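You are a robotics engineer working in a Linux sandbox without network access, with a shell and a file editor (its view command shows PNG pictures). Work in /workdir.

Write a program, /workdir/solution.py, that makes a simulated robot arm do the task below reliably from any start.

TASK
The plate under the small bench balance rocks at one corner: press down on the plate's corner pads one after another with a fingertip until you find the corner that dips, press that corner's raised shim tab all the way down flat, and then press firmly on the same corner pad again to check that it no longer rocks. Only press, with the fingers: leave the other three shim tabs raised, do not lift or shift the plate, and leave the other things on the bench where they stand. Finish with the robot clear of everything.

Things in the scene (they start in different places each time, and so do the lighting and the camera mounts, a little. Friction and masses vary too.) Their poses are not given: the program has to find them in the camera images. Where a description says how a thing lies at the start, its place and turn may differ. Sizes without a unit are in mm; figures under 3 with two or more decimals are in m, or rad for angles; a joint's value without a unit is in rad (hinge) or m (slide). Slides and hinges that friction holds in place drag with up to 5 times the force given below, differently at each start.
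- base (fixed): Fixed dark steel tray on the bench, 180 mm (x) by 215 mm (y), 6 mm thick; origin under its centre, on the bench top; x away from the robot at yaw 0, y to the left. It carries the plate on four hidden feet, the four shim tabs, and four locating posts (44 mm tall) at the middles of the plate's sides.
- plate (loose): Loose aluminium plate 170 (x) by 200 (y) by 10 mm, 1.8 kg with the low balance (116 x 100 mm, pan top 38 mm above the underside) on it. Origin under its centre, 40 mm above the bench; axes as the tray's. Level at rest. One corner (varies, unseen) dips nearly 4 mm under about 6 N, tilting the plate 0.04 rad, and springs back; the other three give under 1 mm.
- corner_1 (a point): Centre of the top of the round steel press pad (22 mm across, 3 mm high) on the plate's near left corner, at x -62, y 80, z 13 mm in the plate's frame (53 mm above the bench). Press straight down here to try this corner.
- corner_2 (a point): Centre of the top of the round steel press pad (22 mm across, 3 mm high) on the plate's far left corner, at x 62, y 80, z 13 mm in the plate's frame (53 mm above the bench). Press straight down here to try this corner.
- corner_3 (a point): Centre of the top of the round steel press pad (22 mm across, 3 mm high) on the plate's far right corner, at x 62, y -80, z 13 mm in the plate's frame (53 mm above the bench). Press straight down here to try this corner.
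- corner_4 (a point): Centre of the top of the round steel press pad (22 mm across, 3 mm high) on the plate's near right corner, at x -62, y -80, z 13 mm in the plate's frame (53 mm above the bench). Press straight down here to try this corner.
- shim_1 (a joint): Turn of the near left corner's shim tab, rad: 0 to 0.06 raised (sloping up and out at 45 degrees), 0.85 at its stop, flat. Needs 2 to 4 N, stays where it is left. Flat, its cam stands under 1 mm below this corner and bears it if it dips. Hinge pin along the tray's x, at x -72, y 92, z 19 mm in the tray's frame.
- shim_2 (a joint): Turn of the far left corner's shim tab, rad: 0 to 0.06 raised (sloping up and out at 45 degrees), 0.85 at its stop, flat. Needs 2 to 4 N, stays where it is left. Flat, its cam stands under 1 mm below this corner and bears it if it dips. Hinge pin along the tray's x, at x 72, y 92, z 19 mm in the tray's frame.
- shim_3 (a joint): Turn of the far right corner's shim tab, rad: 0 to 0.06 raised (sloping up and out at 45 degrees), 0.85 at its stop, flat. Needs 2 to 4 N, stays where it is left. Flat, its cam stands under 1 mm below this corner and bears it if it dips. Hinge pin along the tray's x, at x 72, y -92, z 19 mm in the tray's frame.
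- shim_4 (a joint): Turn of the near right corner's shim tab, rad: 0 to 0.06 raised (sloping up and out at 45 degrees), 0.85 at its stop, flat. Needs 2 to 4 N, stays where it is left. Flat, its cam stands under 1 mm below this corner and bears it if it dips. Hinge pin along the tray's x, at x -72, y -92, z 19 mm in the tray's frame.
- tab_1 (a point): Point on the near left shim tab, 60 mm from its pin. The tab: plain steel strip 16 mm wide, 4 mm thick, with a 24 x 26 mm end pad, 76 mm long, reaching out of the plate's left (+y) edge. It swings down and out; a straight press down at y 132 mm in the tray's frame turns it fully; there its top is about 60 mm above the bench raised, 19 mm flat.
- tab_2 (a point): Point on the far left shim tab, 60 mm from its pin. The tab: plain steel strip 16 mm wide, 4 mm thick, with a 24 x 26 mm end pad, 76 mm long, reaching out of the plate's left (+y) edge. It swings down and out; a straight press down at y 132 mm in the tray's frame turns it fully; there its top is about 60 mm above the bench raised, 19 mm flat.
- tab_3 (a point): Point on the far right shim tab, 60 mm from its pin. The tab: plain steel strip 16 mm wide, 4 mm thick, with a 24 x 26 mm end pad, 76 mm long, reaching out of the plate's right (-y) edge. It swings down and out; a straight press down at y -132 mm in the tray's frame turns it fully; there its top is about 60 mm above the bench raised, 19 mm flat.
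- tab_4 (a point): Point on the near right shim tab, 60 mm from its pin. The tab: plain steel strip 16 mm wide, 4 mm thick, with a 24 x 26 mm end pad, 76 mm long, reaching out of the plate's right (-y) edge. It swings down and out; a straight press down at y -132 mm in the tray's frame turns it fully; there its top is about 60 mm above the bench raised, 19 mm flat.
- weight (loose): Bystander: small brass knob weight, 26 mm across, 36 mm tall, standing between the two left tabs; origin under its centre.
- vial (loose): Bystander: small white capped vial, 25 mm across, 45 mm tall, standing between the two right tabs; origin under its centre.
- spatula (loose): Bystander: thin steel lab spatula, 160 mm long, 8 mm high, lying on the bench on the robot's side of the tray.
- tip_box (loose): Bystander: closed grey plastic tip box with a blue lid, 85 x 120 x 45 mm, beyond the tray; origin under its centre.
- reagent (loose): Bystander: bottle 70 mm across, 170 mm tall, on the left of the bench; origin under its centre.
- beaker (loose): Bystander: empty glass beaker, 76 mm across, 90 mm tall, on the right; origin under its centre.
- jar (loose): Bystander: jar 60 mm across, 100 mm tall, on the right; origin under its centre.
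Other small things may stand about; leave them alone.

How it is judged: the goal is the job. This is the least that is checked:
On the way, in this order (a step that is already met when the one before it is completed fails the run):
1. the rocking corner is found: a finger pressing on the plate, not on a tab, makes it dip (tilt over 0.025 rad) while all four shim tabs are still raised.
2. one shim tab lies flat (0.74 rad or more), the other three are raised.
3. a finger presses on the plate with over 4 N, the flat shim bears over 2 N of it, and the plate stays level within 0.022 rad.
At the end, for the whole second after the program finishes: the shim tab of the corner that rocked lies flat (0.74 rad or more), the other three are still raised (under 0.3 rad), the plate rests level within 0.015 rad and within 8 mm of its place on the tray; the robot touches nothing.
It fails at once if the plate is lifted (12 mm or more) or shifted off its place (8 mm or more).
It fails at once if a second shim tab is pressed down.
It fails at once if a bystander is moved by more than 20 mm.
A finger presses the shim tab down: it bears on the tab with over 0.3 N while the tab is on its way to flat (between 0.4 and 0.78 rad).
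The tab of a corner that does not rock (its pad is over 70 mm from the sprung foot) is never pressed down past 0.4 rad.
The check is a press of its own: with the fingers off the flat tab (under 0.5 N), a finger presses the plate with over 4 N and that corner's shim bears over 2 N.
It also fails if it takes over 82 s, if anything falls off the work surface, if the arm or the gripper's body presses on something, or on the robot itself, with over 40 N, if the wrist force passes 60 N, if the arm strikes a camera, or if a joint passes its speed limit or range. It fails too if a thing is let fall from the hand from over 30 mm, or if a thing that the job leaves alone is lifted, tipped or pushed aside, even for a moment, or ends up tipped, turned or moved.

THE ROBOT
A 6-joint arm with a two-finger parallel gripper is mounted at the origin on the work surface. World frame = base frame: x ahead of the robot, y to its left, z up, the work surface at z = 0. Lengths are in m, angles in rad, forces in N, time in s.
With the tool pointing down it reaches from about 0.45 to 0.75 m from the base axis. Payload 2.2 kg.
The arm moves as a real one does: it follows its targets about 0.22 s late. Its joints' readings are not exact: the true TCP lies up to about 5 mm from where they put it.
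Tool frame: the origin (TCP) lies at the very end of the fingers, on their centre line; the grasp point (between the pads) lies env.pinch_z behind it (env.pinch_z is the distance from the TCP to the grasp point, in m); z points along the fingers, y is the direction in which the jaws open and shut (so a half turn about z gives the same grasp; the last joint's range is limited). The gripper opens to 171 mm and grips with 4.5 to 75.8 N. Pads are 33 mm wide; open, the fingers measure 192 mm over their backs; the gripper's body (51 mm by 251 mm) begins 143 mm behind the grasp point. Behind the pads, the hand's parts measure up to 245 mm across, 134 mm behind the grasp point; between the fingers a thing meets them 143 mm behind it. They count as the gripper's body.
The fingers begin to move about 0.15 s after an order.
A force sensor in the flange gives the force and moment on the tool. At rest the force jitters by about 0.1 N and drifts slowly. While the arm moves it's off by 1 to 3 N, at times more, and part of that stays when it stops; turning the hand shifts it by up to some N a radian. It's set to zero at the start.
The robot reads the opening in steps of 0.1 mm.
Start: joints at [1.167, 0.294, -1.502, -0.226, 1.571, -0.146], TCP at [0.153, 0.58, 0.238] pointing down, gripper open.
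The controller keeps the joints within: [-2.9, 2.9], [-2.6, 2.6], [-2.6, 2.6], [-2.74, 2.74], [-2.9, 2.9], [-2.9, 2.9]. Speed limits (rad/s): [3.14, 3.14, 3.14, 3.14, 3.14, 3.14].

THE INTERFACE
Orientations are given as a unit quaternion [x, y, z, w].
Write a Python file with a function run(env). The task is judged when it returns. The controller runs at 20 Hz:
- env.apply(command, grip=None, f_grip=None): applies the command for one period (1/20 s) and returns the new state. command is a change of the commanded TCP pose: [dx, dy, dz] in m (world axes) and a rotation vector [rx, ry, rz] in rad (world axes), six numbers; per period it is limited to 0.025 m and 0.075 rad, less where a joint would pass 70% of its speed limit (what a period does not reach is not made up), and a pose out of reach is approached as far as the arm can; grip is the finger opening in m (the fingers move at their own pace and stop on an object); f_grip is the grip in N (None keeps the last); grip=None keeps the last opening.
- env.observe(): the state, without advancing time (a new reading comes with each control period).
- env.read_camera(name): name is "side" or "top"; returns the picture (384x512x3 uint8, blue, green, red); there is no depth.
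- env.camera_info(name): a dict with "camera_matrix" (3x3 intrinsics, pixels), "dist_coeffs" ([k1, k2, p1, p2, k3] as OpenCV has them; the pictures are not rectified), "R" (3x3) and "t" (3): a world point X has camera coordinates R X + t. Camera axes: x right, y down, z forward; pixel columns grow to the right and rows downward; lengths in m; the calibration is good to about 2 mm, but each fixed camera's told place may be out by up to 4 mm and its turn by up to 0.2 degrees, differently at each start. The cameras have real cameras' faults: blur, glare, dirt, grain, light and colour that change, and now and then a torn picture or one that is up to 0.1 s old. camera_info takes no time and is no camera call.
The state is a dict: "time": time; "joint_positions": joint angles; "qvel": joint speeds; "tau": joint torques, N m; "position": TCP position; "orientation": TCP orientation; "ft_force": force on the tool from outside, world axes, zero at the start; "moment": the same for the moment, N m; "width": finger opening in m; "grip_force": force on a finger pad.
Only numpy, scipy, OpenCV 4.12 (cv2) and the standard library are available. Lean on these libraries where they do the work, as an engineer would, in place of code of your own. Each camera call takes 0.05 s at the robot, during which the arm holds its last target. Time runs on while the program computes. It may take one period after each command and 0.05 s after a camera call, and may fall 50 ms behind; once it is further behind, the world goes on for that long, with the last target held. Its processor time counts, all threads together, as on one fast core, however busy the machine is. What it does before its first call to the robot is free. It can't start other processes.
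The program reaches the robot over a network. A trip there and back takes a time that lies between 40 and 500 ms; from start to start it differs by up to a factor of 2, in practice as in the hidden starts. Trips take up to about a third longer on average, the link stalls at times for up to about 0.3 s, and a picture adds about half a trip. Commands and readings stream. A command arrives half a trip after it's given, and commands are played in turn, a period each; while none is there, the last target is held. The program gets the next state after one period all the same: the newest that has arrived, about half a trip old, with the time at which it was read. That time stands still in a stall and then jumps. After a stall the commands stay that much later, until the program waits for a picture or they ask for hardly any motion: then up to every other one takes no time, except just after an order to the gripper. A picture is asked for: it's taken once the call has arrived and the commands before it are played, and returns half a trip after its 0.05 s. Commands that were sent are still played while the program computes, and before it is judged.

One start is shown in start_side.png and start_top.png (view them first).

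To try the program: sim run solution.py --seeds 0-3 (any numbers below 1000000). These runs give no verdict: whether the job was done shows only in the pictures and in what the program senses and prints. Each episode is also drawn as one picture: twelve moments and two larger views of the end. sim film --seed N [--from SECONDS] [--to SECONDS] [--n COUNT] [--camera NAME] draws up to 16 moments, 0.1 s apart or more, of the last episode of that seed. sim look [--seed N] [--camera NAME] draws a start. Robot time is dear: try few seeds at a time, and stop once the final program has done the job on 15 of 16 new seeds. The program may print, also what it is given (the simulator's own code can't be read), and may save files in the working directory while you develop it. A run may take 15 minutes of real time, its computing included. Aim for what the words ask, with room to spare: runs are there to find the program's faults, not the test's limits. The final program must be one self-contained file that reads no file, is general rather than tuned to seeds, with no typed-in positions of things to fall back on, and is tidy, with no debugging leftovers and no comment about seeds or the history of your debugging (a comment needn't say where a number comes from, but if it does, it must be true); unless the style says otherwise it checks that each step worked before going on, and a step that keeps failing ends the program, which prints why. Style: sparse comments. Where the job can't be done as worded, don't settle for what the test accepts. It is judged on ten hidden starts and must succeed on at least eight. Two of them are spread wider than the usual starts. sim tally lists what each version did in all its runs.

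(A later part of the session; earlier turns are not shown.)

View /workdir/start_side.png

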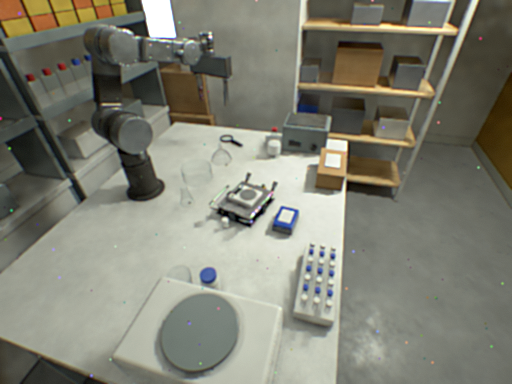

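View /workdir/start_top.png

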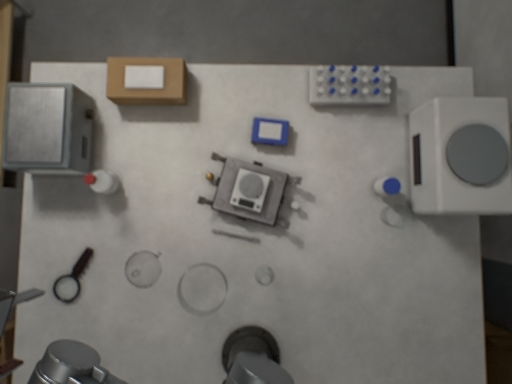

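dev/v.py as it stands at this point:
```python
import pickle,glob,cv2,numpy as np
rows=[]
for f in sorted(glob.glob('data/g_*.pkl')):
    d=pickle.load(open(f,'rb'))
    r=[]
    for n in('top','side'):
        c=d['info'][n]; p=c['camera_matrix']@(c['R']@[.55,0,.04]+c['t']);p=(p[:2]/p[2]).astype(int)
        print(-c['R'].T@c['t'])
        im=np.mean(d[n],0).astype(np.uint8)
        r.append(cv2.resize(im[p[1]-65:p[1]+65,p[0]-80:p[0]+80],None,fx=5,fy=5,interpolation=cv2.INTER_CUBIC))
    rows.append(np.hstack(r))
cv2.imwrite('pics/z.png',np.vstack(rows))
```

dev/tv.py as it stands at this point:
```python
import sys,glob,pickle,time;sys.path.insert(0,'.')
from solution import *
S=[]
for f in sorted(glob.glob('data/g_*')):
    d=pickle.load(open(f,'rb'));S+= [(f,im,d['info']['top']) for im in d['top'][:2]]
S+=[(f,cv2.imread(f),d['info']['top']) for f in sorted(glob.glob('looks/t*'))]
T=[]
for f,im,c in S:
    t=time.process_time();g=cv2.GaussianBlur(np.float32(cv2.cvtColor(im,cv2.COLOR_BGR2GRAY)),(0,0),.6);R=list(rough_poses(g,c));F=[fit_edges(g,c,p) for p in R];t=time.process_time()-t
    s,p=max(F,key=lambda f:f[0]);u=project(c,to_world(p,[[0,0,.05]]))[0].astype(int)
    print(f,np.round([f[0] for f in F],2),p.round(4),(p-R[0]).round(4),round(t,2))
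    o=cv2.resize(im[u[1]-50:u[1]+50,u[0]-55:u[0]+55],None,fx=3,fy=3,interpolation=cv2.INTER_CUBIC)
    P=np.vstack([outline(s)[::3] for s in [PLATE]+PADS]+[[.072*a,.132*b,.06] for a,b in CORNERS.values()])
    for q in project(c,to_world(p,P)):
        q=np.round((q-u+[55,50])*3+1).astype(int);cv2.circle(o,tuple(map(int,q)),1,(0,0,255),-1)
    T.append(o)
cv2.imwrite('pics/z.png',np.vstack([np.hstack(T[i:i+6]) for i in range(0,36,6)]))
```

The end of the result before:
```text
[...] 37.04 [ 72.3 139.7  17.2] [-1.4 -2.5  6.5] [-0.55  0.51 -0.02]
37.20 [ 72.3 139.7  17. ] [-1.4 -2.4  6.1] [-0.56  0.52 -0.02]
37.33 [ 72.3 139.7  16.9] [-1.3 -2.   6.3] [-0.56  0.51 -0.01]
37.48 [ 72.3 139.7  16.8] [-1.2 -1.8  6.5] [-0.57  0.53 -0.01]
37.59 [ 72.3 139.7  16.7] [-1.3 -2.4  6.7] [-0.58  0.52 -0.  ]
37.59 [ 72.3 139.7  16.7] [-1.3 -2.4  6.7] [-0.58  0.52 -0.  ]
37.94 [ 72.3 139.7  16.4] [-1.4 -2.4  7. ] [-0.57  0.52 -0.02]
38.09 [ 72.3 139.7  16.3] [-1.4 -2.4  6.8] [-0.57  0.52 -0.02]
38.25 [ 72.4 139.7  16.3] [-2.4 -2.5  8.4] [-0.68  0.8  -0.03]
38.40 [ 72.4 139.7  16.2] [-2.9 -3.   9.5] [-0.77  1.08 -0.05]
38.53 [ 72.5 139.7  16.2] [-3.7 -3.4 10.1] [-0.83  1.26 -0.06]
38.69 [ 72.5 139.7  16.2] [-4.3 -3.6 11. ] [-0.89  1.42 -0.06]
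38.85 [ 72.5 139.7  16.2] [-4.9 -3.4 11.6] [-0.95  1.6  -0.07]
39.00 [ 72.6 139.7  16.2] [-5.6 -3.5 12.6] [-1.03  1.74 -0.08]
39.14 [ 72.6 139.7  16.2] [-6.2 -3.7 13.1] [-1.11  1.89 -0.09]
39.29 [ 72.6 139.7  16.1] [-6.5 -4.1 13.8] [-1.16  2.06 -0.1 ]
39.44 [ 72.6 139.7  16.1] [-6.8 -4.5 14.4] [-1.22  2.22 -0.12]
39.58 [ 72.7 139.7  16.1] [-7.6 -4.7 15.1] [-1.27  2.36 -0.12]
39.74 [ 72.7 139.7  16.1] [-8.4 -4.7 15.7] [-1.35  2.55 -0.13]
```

```bash
cd /workdir; mkdir -p old; mv looks/* old/; for s in $(seq 7000 7059); do f=$(sim look --seed $s --camera top | awk '{print $2}'); cp $f looks/t$s.png; done; sed -i 's/range(0,36,6)/range(6,66,10)/; s/T\[i:i+6\]/T[i:i+10]/' dev/tv.py; python3 dev/tv.py | tail -60| cut -c7-115; python3 -c "
import cv2;i=cv2.imread('pics/z.png');cv2.imwrite('pics/z.png',cv2.resize(i,None,fx=.6,fy=.6,interpolation=cv2.INTER_AREA))"; sed -n '1,36p;105,400p' solution.py
```

View /workdir/pics/z.png

```text
t7000.png [0.97 0.08 0.17 0.13 0.26 0.03] [ 0.5476 -0.0501 -0.1667] [0.0011 0.0001 0.0078] 0.59
t7001.png [0.93 0.17 0.18 0.16 0.09 0.23] [0.5919 0.0664 0.0377] [-0.0001  0.0034  0.0377] 0.6
t7002.png [0.92 0.21 0.01 0.14 0.03 0.08] [ 0.4958 -0.0064  0.0798] [-0.0001 -0.     -0.0075] 0.61
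t7003.png [0.94 0.12 0.18 0.2  0.3  0.35] [ 0.5187 -0.1615 -0.2962] [-0.0003 -0.0007 -0.0344] 0.58
t7004.png [0.95 0.22 0.19 0.11 0.2  0.08] [ 0.5932  0.0118 -0.1698] [0.0016 0.002  0.0047] 0.62
t7005.png [0.96 0.09 0.17 0.14 0.04 0.03] [0.5187 0.1324 0.0699] [ 0.0018 -0.0022 -0.0174] 0.62
t7006.png [0.97 0.11 0.1  0.27 0.13 0.04] [ 0.5403 -0.0586  0.1897] [-0.0003  0.0022  0.0151] 0.6
t7007.png [0.97 0.23 0.07 0.11 0.23 0.2 ] [ 0.56   -0.0165  0.1591] [ 0.0014 -0.0007 -0.0155] 0.58
t7008.png [0.93 0.2  0.09 0.01 0.04 0.2 ] [ 0.5352  0.117  -0.0756] [ 0.0003 -0.0004  0.0116] 0.58
t7009.png [ 0.94  0.15  0.06  0.05 -0.08  0.03] [ 0.5401 -0.0172  0.0198] [0.0021 0.0038 0.0198] 0.6
t7010.png [0.94 0.21 0.14 0.24 0.04 0.15] [0.5658 0.0549 0.0264] [0.0008 0.0009 0.0264] 0.57
t7011.png [ 0.96  0.27 -0.04  0.05  0.19  0.02] [ 0.613   0.0107 -0.1038] [ 0.0001 -0.0017 -0.0165] 0.58
t7012.png [0.89 0.09 0.1  0.11 0.05 0.01] [ 0.5323  0.1461 -0.2107] [0.0013 0.0009 0.0511] 0.62
t7013.png [0.94 0.18 0.08 0.28 0.19 0.17] [ 0.576   0.0771 -0.1501] [-0.0005  0.0013  0.0244] 0.6
t7014.png [0.83 0.11 0.15 0.03 0.16 0.08] [ 0.5209 -0.0247 -0.0707] [0.001  0.0019 0.0166] 0.61
t7015.png [0.92 0.2  0.21 0.11 0.1  0.1 ] [ 0.507  -0.0566 -0.2546] [ 0.     -0.0009  0.0072] 0.61
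t7016.png [0.97 0.25 0.08 0.26 0.14 0.13] [ 0.5386 -0.0468 -0.1165] [ 0.0007  0.0008 -0.0293] 0.62
t7017.png [0.96 0.15 0.08 0.18 0.26 0.18] [0.5647 0.0338 0.2695] [ 0.0008 -0.0009  0.0077] 0.6
t7018.png [0.96 0.17 0.42 0.08 0.07 0.1 ] [0.5151 0.0683 0.2336] [ 0.0021 -0.0024 -0.0282] 0.61
t7019.png [0.98 0.14 0.2  0.19 0.01 0.07] [0.5999 0.059  0.0735] [-0.001  -0.0006 -0.0137] 0.62
t7020.png [0.98 0.19 0.12 0.1  0.22 0.  ] [0.5347 0.0556 0.1024] [-0.0002  0.0019  0.0151] 0.6
t7021.png [0.96 0.24 0.16 0.1  0.29 0.09] [ 0.5781  0.0168 -0.1614] [-0.0015  0.001   0.0131] 0.61
t7022.png [0.98 0.17 0.16 0.26 0.09 0.03] [ 0.5597 -0.0913 -0.2216] [0.0018 0.0005 0.0402] 0.59
t7023.png [ 0.96  0.09  0.23  0.24 -0.05 -0.01] [0.5843 0.0193 0.1242] [0.0014 0.0017 0.0369] 0.59
t7024.png [0.98 0.22 0.11 0.13 0.15 0.16] [ 0.5878  0.0313 -0.0364] [ 0.0018 -0.0017 -0.0364] 0.6
t7025.png [ 0.96  0.19  0.16  0.08  0.18 -0.02] [0.4877 0.173  0.1905] [ 0.0011 -0.0002  0.016 ] 0.59
t7026.png [0.94 0.13 0.01 0.14 0.11 0.27] [0.5714 0.0565 0.2284] [ 0.0014 -0.0022 -0.0334] 0.6
t7027.png [0.88 0.22 0.33 0.08 0.27 0.26] [ 0.6165 -0.0166 -0.1281] [0.0009 0.0006 0.0464] 0.59
t7028.png [0.91 0.26 0.09 0.02 0.08 0.14] [ 6.093e-01 -6.000e-04  1.220e-01] [-0.0002 -0.0028 -0.0526] 0.59
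t7029.png [0.94 0.09 0.17 0.19 0.43 0.18] [0.6333 0.106  0.1704] [-0.0002 -0.0012 -0.0041] 0.59
t7030.png [0.89 0.23 0.07 0.03 0.12 0.45] [ 0.5621 -0.0845 -0.2737] [ 0.0011 -0.0018 -0.0119] 0.61
t7031.png [0.74 0.22 0.06 0.17 0.1  0.08] [ 0.5807  0.0835 -0.0949] [ 0.0007 -0.0035 -0.0949] 0.59
t7032.png [0.78 0.15 0.26 0.15 0.1  0.13] [ 0.5758 -0.0229  0.0117] [0.0018 0.0011 0.0117] 0.59
t7033.png [0.9  0.36 0.28 0.13 0.23 0.11] [ 0.5439 -0.0235  0.0782] [-0.0001  0.0035  0.0782] 0.58
t7034.png [0.95 0.28 0.17 0.09 0.34 0.09] [ 0.5655 -0.0188  0.2211] [0.001  0.003  0.0466] 0.59
t7035.png [0.95 0.29 0.13 0.18 0.02 0.25] [ 5.61e-01 -3.00e-04  2.49e-01] [ 0.003  -0.002  -0.0128] 0.6
t7036.png [0.96 0.17 0.21 0.13 0.23 0.07] [ 0.5646 -0.1318  0.052 ] [-0.0004  0.0032  0.052 ] 0.62
t7037.png [0.93 0.27 0.2  0.12 0.28 0.07] [ 0.5146 -0.055  -0.2712] [ 0.0017  0.0008 -0.0094] 0.58
t7038.png [0.92 0.21 0.2  0.23 0.1  0.15] [ 0.5766 -0.0303  0.088 ] [-0.0003  0.0001  0.0008] 0.58
t7039.png [0.88 0.21 0.14 0.24 0.21 0.31] [ 0.6028 -0.0971 -0.0528] [ 0.0018 -0.0011 -0.0528] 0.58
t7040.png [0.93 0.16 0.27 0.11 0.29 0.11] [0.6026 0.0193 0.0532] [0.0016 0.0043 0.0532] 0.59
t7041.png [0.91 0.1  0.24 0.2  0.17 0.24] [ 0.569  -0.0283 -0.0309] [ 0.001  -0.0013 -0.0309] 0.59
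t7042.png [ 0.21  0.91  0.27 -0.09  0.2   0.19] [ 0.6116 -0.0057  0.1377] [-0.0944 -0.1317  0.1377] 0.6
t7043.png [0.97 0.3  0.24 0.25 0.11 0.4 ] [0.5854 0.0348 0.1115] [-0.0002 -0.0034 -0.063 ] 0.58
t7044.png [ 0.97  0.11  0.07 -0.04  0.18  0.07] [ 0.5724 -0.0824  0.103 ] [-0.0015  0.0019  0.0157] 0.59
t7045.png [0.89 0.18 0.13 0.21 0.09 0.28] [ 0.5352 -0.0193  0.1537] [ 0.0007 -0.0005 -0.0208] 0.61
t7046.png [0.98 0.16 0.28 0.09 0.19 0.27] [ 0.5858 -0.0553  0.1225] [-0.0001  0.0021  0.0352] 0.6
t7047.png [ 0.84  0.08 -0.04  0.2   0.02  0.2 ] [ 0.5708 -0.0789  0.2109] [0.0003 0.0029 0.0364] 0.6
t7048.png [0.94 0.16 0.21 0.12 0.21 0.06] [ 0.5981  0.0482 -0.2975] [0.0019 0.0015 0.0516] 0.59
t7049.png [0.89 0.13 0.16 0.32 0.11 0.07] [ 0.5588 -0.0173 -0.1831] [ 0.0002 -0.0001 -0.0086] 0.59
t7050.png [0.9  0.18 0.28 0.15 0.29 0.1 ] [0.5398 0.0419 0.2547] [-0.0001  0.0012 -0.0071] 0.6
t7051.png [0.89 0.05 0.02 0.09 0.17 0.06] [ 0.6032 -0.0105 -0.0089] [-0.0008  0.0015 -0.0089] 0.6
t7052.png [0.98 0.3  0.11 0.05 0.08 0.32] [ 0.5168  0.061  -0.2735] [ 0.0009 -0.0003 -0.0117] 0.61
t7053.png [0.96 0.22 0.17 0.28 0.12 0.15] [ 0.5313 -0.0749 -0.1275] [0.0028 0.0023 0.047 ] 0.6
t7054.png [0.85 0.17 0.25 0.18 0.04 0.11] [0.5471 0.2029 0.1422] [ 0.0005 -0.0003 -0.0324] 0.6
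t7055.png [0.8  0.29 0.2  0.04 0.19 0.09] [ 0.5721  0.0017 -0.0517] [ 0.0011 -0.0013 -0.0517] 0.61
t7056.png [ 0.95  0.06  0.15 -0.    0.1   0.23] [ 0.5876  0.0045 -0.28  ] [-0.0004  0.0002 -0.0182] 0.62
t7057.png [0.73 0.14 0.14 0.07 0.07 0.15] [ 0.5347 -0.1474  0.0317] [ 0.0028 -0.0001 -0.0555] 0.61
t7058.png [ 0.98  0.26  0.11  0.14 -0.08 -0.04] [ 0.5067 -0.0067  0.0298] [0.0017 0.0023 0.0298] 0.58
t7059.png [0.93 0.1  0.08 0.18 0.18 0.09] [ 0.5771 -0.0317  0.2168] [0.0006 0.0021 0.0423] 0.59
"""Find the plate's rocking corner by touch, press its shim tab flat, and check the corner again."""
from collections import namedtuple

import cv2
import numpy as np
from scipy.ndimage import map_coordinates, median_filter
from scipy.optimize import minimize
from scipy.spatial.transform import Rotation

# Shapes in the tray's frame, mm. Boxes: x, y, z, half length, half width; discs: x, y, z, radius.
CORNERS = {1: (-1, 1), 2: (1, 1), 3: (1, -1), 4: (-1, -1)}
PLATE = (0, 0, 50, 85, 100)
BALANCE = (0, 0, 72, 58, 50)
PANEL = (-30, 0, 72, 26, 46)
PAN = (14, 0, 78, 38)
DISPLAY = (-42, 0, 73, 9.5, 23.5)
BUTTONS = [(-42, y, 73, 5) for y in (-38, 38)]
POSTS = [(x, 0, 44, 4, 14) for x in (-90, 90)]
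PADS = [(62 * sx, 80 * sy, 53, 11) for sx, sy in CORNERS.values()]

# Motion, in m, rad, N and s.
PERIOD = 0.05
PAD_X, PAD_Y, PAD_Z = 0.062, 0.080, 0.053
PIN_X, PIN_Y, PIN_Z = 0.072, 0.092, 0.019
TAB_LEVER, TAB_HALF_THICKNESS, TIP_HALF_WIDTH = 0.064, 0.002, 0.0165
SLOPE_CLEAR, SLOPE_NEARLY_FLAT, SLOPE_FLAT = 1.08, -0.01, np.pi / 4 - 0.85
LEAN = 0.10
TRAVEL_Z = 0.100
PRESS_FORCE, CHECK_FORCE, FORCE_LIMIT = 9.0, 12.0, 40.0
LEAD = 0.0007
DIP, FULL_DIP = 0.002, 0.004
DEADLINE = 78.0

Press = namedtuple("Press", "bottom give force")


        a, b = (map_coordinates(fine, 3 * project(cam, to_world(pose + change * unit, p)).T[::-1] + 1, order=1)
                for p in (inner, outer))
        return np.where(sign, sign * (a - b), abs(a - b)) / (a.mean() + 1)

    fit = minimize(lambda change: -np.arcsinh(10 * steps(change)).mean(), np.zeros(3), method="Nelder-Mead",
                   options={"initial_simplex": np.vstack([np.zeros(3), 2 * np.eye(3)]), "xatol": 0.05})
    rims = np.split(np.tanh(30 * steps(fit.x)), np.cumsum([len(outline(s)) for s, _ in shapes]))
    return np.mean([rim.mean() for rim, (_, k) in zip(rims, shapes) if k]), pose + fit.x * unit


def locate_plate(env):
    """The plate's x, y and yaw, once three pictures agree on them."""
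    cam, poses = env.camera_info("top"), []
    for _ in range(10):
        grey = np.float32(cv2.cvtColor(env.read_camera("top"), cv2.COLOR_BGR2GRAY))
        grey = cv2.GaussianBlur(grey, (0, 0), 0.6)
        quality, pose = max((fit_edges(grey, cam, p) for p in rough_poses(grey, cam)), key=lambda fit: fit[0])
        if quality > 0.55:
            poses.append(pose)
            alike = [p for p in poses if np.all(abs(p - pose) < [0.002, 0.002, 0.02])]
            if len(alike) >= 3:
                return np.median(alike, axis=0)
    raise StepFailed("the plate was not found in the top camera's pictures")


class Arm:
    """Moves the shut fingers; holds the commanded position and lean, and the force sensor's zero."""

    def __init__(self, env):
        self.env = env
        self.state = env.observe()
        self.target = self.position
        self.lean = np.zeros(3)
        self.zero = np.zeros(6)

    @property
    def position(self):
        return np.array(self.state["position"])

    @property
    def time(self):
        return self.state["time"]

    @property
    def wrench(self):
        return np.r_[self.state["ft_force"], self.state["moment"]] - self.zero

    def turn_to(self, orientation):
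        return (orientation * Rotation.from_quat(self.state["orientation"]).inv()).as_rotvec()

    def step(self, shift=(0, 0, 0), turn=(0, 0, 0)):
        if shift[2] < -1e-6:
            if np.linalg.norm(self.wrench[:3]) > FORCE_LIMIT:
                raise StepFailed(f"the wrist force passed {FORCE_LIMIT:.0f} N")
            if self.time > DEADLINE:
                raise StepFailed("out of time")
        self.state = self.env.apply(np.r_[shift, turn], grip=0.0, f_grip=30.0)
        self.target = self.target + shift
        return self.wrench

    def hold(self, seconds):
        return np.mean([self.step() for _ in range(round(seconds / PERIOD))], axis=0)

    def follow(self, path, seconds, turn=np.zeros(3)):
        """Ease along path(0..1); returns the wrenches felt."""
        shares = (1 - np.cos(np.linspace(0, np.pi, int(seconds / PERIOD) + 1))) / 2
        return np.array([self.step(path(b) - self.target, (b - a) * turn) for a, b in zip(shares, shares[1:])])

    def move(self, goal, speed=0.18, turn=np.zeros(3)):
        """Go to goal on an arc about the base, which stays in reach."""
        start, end = (np.array([np.hypot(x, y), np.arctan2(y, x), z]) for x, y, z in (self.target, goal))

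        def path(share):
            r, a, z = start + share * (end - start)
            return np.array([r * np.cos(a), r * np.sin(a), z])

        self.follow(path, max(np.linalg.norm(goal - self.target) / speed, np.linalg.norm(turn) / 0.6) + 0.35, turn)

    def rise(self, z):
        if self.target[2] < z:
            self.move(np.r_[self.target[:2], z])

    def settle(self):
        began, trail = self.time, []
        while self.time < began + 3:
            self.step()
            trail.append((self.time, self.position))
            earlier = [p for t, p in trail if t < self.time - 0.14]
            arrived = np.linalg.norm(self.position - self.target) < 0.001 or self.time > began + 1.2
            if arrived and earlier and np.linalg.norm(self.position - earlier[-1]) < 0.0001:
                return self.position
        raise StepFailed("the arm did not come to rest")

    def hover(self, goal, lean=np.zeros(3)):
        """Go over the balance and tabs to goal, and zero the force sensor there."""
        if np.linalg.norm((goal - self.target)[:2]) > 0.004:
            self.rise(TRAVEL_Z)
            self.move(np.r_[goal[:2], self.target[2]], turn=lean - self.lean)
            self.lean = lean
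        for _ in range(3):
            self.move(goal, 0.11)
            self.target = self.settle()
            if np.linalg.norm(self.position - goal) < 0.002:
                self.zero = self.zero + self.hold(0.2)
                return
        raise StepFailed(f"the arm cannot reach {goal.round(3)}")

    def press(self, force, floor, dwell=0.2):
        """Creep straight down until force is felt; returns None if floor comes first."""
        heights, felt, last_time = [], [], None
        lead = self.position[2] - self.target[2] + LEAD
        while len(felt) < 2 or min(felt[-1][2], felt[-2][2]) < force:
            z = self.position[2]
            if z < floor:
                return None
            # The target leads the measured height by little, so delay cannot build up force.
            least = 0.00003 if self.time != last_time else 0
            last_time = self.time
            felt.append(self.step((0, 0, -np.clip(self.target[2] - z + lead, least, 0.0001))))
            heights.append(self.position[2])
        felt = np.array(felt)
        touching = (felt[:, 2] > 2) | (np.linalg.norm(felt[:, 3:5], axis=1) > 0.15)
        free = np.flatnonzero(median_filter(touching.astype(int), 5, mode="nearest") == 0)
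        give = heights[free[-1] if len(free) else 0] - heights[-1]
        return Press(heights[-1], give, self.hold(dwell)[2])


class Job:
    def __init__(self, arm, pose):
        self.arm, self.pose = arm, pose
        self.pad_top = PAD_Z

    def point(self, corner, x, y, z):
        sx, sy = CORNERS[corner]
        return to_world(self.pose, [sx * x, sy * y, z])

    def approach(self):
        # Jaws along the hinges: the fingertips' edge lies across a tab, and the hand is narrow sideways.
        upright = Rotation.from_euler("xz", [np.pi, self.pose[2] + np.pi / 2])
        self.arm.move(self.point(1, PAD_X, PAD_Y, self.arm.target[2]), 0.28, self.arm.turn_to(upright))
        self.arm.target = self.arm.settle()
        if self.arm.state["width"] > 0.003:
            raise StepFailed("the fingers did not shut")
        self.arm.move(self.point(1, PAD_X, PAD_Y, TRAVEL_Z), 0.28, self.arm.turn_to(upright))

    def press_pad(self, corner, start, force=PRESS_FORCE, dwell=0.2):
        self.arm.hover(self.point(corner, PAD_X, PAD_Y, start))
        press = self.arm.press(force, PAD_Z - 0.016, dwell)
        if press is None:
            raise StepFailed(f"nothing was felt at pad {corner}")
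        print(f"{self.arm.time:.1f} s: pad {corner} gave {press.give * 1000:.1f} mm, "
              f"down to z {press.bottom * 1000:.1f} mm, under {press.force:.0f} N")
        return press

    def find_rocking_corner(self):
        firm = {}
        for corner in list(CORNERS) + [None]:
            if corner is None:
                corner = min(firm, key=firm.get)
                del firm[corner]
            # The pads already felt show how high the next one is in the arm's own readings.
            level = max(firm.values(), default=PAD_Z)
            press = self.press_pad(corner, level + (0.007, 0.005, 0.003, 0.003)[len(firm)])
            gives, ends_low = press.give > DIP, bool(firm) and level - press.bottom > DIP
            if gives != ends_low:
                press = self.press_pad(corner, press.bottom + FULL_DIP + 0.002)
            if press.give > DIP:
                self.pad_top = press.bottom + FULL_DIP
                return corner, press
            firm[corner] = press.bottom
        raise StepFailed("no corner was felt to dip")

    def on_tab(self, corner, x, slope):
        """Where the TCP is when the fingertips' outer edge rests on a tab at this slope."""
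        tcp = (TAB_LEVER + 1j * TAB_HALF_THICKNESS) * np.exp(1j * slope) - TIP_HALF_WIDTH * np.exp(-1j * LEAN)
        return self.point(corner, x, PIN_Y + tcp.real, PIN_Z + tcp.imag + self.pad_top - PAD_Z)

    def flatten_tab(self, corner):
        flat = self.on_tab(corner, PIN_X, SLOPE_FLAT)[2]
        swing = SLOPE_NEARLY_FLAT - SLOPE_CLEAR
        # Leaning outward keeps the outer edge, and so the long lever, on the tab down to its stop.
        lean = to_world((0, 0, self.pose[2]), [-CORNERS[corner][1] * LEAN, 0, 0])
        for x in PIN_X + np.array([0, 0.008, -0.008]):
            self.arm.hover(self.on_tab(corner, x, SLOPE_CLEAR), lean)
            # The fingertips grip the steel, so they follow the tab's arc rather than slide on it.
            felt = self.arm.follow(lambda share: self.on_tab(corner, x, SLOPE_CLEAR + share * swing), 3.2)
            drag = max(np.percentile(felt[len(felt) // 2:, 2], 75), 0)
            self.arm.settle()
            press = self.arm.press(drag + PRESS_FORCE, flat - 0.005)
            if press and press.bottom < flat + 0.003:
                print(f"{self.arm.time:.1f} s: tab {corner} moved under {drag:.0f} N and stopped "
                      f"{(press.bottom - flat) * 1000:+.1f} mm from flat, under {press.force:.0f} N")
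                return
            print(f"tab {corner}: its stop was not felt at the height of a flat tab")
        raise StepFailed(f"tab {corner} could not be pressed flat")

    def shim(self):
        self.approach()
        corner, dipped = self.find_rocking_corner()
        for _ in range(2):
            self.flatten_tab(corner)
            check = self.press_pad(corner, self.pad_top + 0.002, CHECK_FORCE, dwell=1.0)
            if check.bottom - dipped.bottom > DIP:
                print(f"Done: corner {corner} is shimmed and no longer rocks.")
                return
        raise StepFailed(f"corner {corner} still rocks with its tab pressed down")


def run(env):
    arm = Arm(env)
    home = arm.position
    try:
        pose = locate_plate(env)
        print(f"plate at x {pose[0]:.3f} m, y {pose[1]:.3f} m, yaw {pose[2]:.2f} rad")
        Job(arm, pose).shim()
    except StepFailed as reason:
        print(f"Stopped: {reason}.")
    arm.rise(home[2])
    if arm.time < DEADLINE - 5:
        arm.move(home, 0.28)
    arm.hold(0.4)
```

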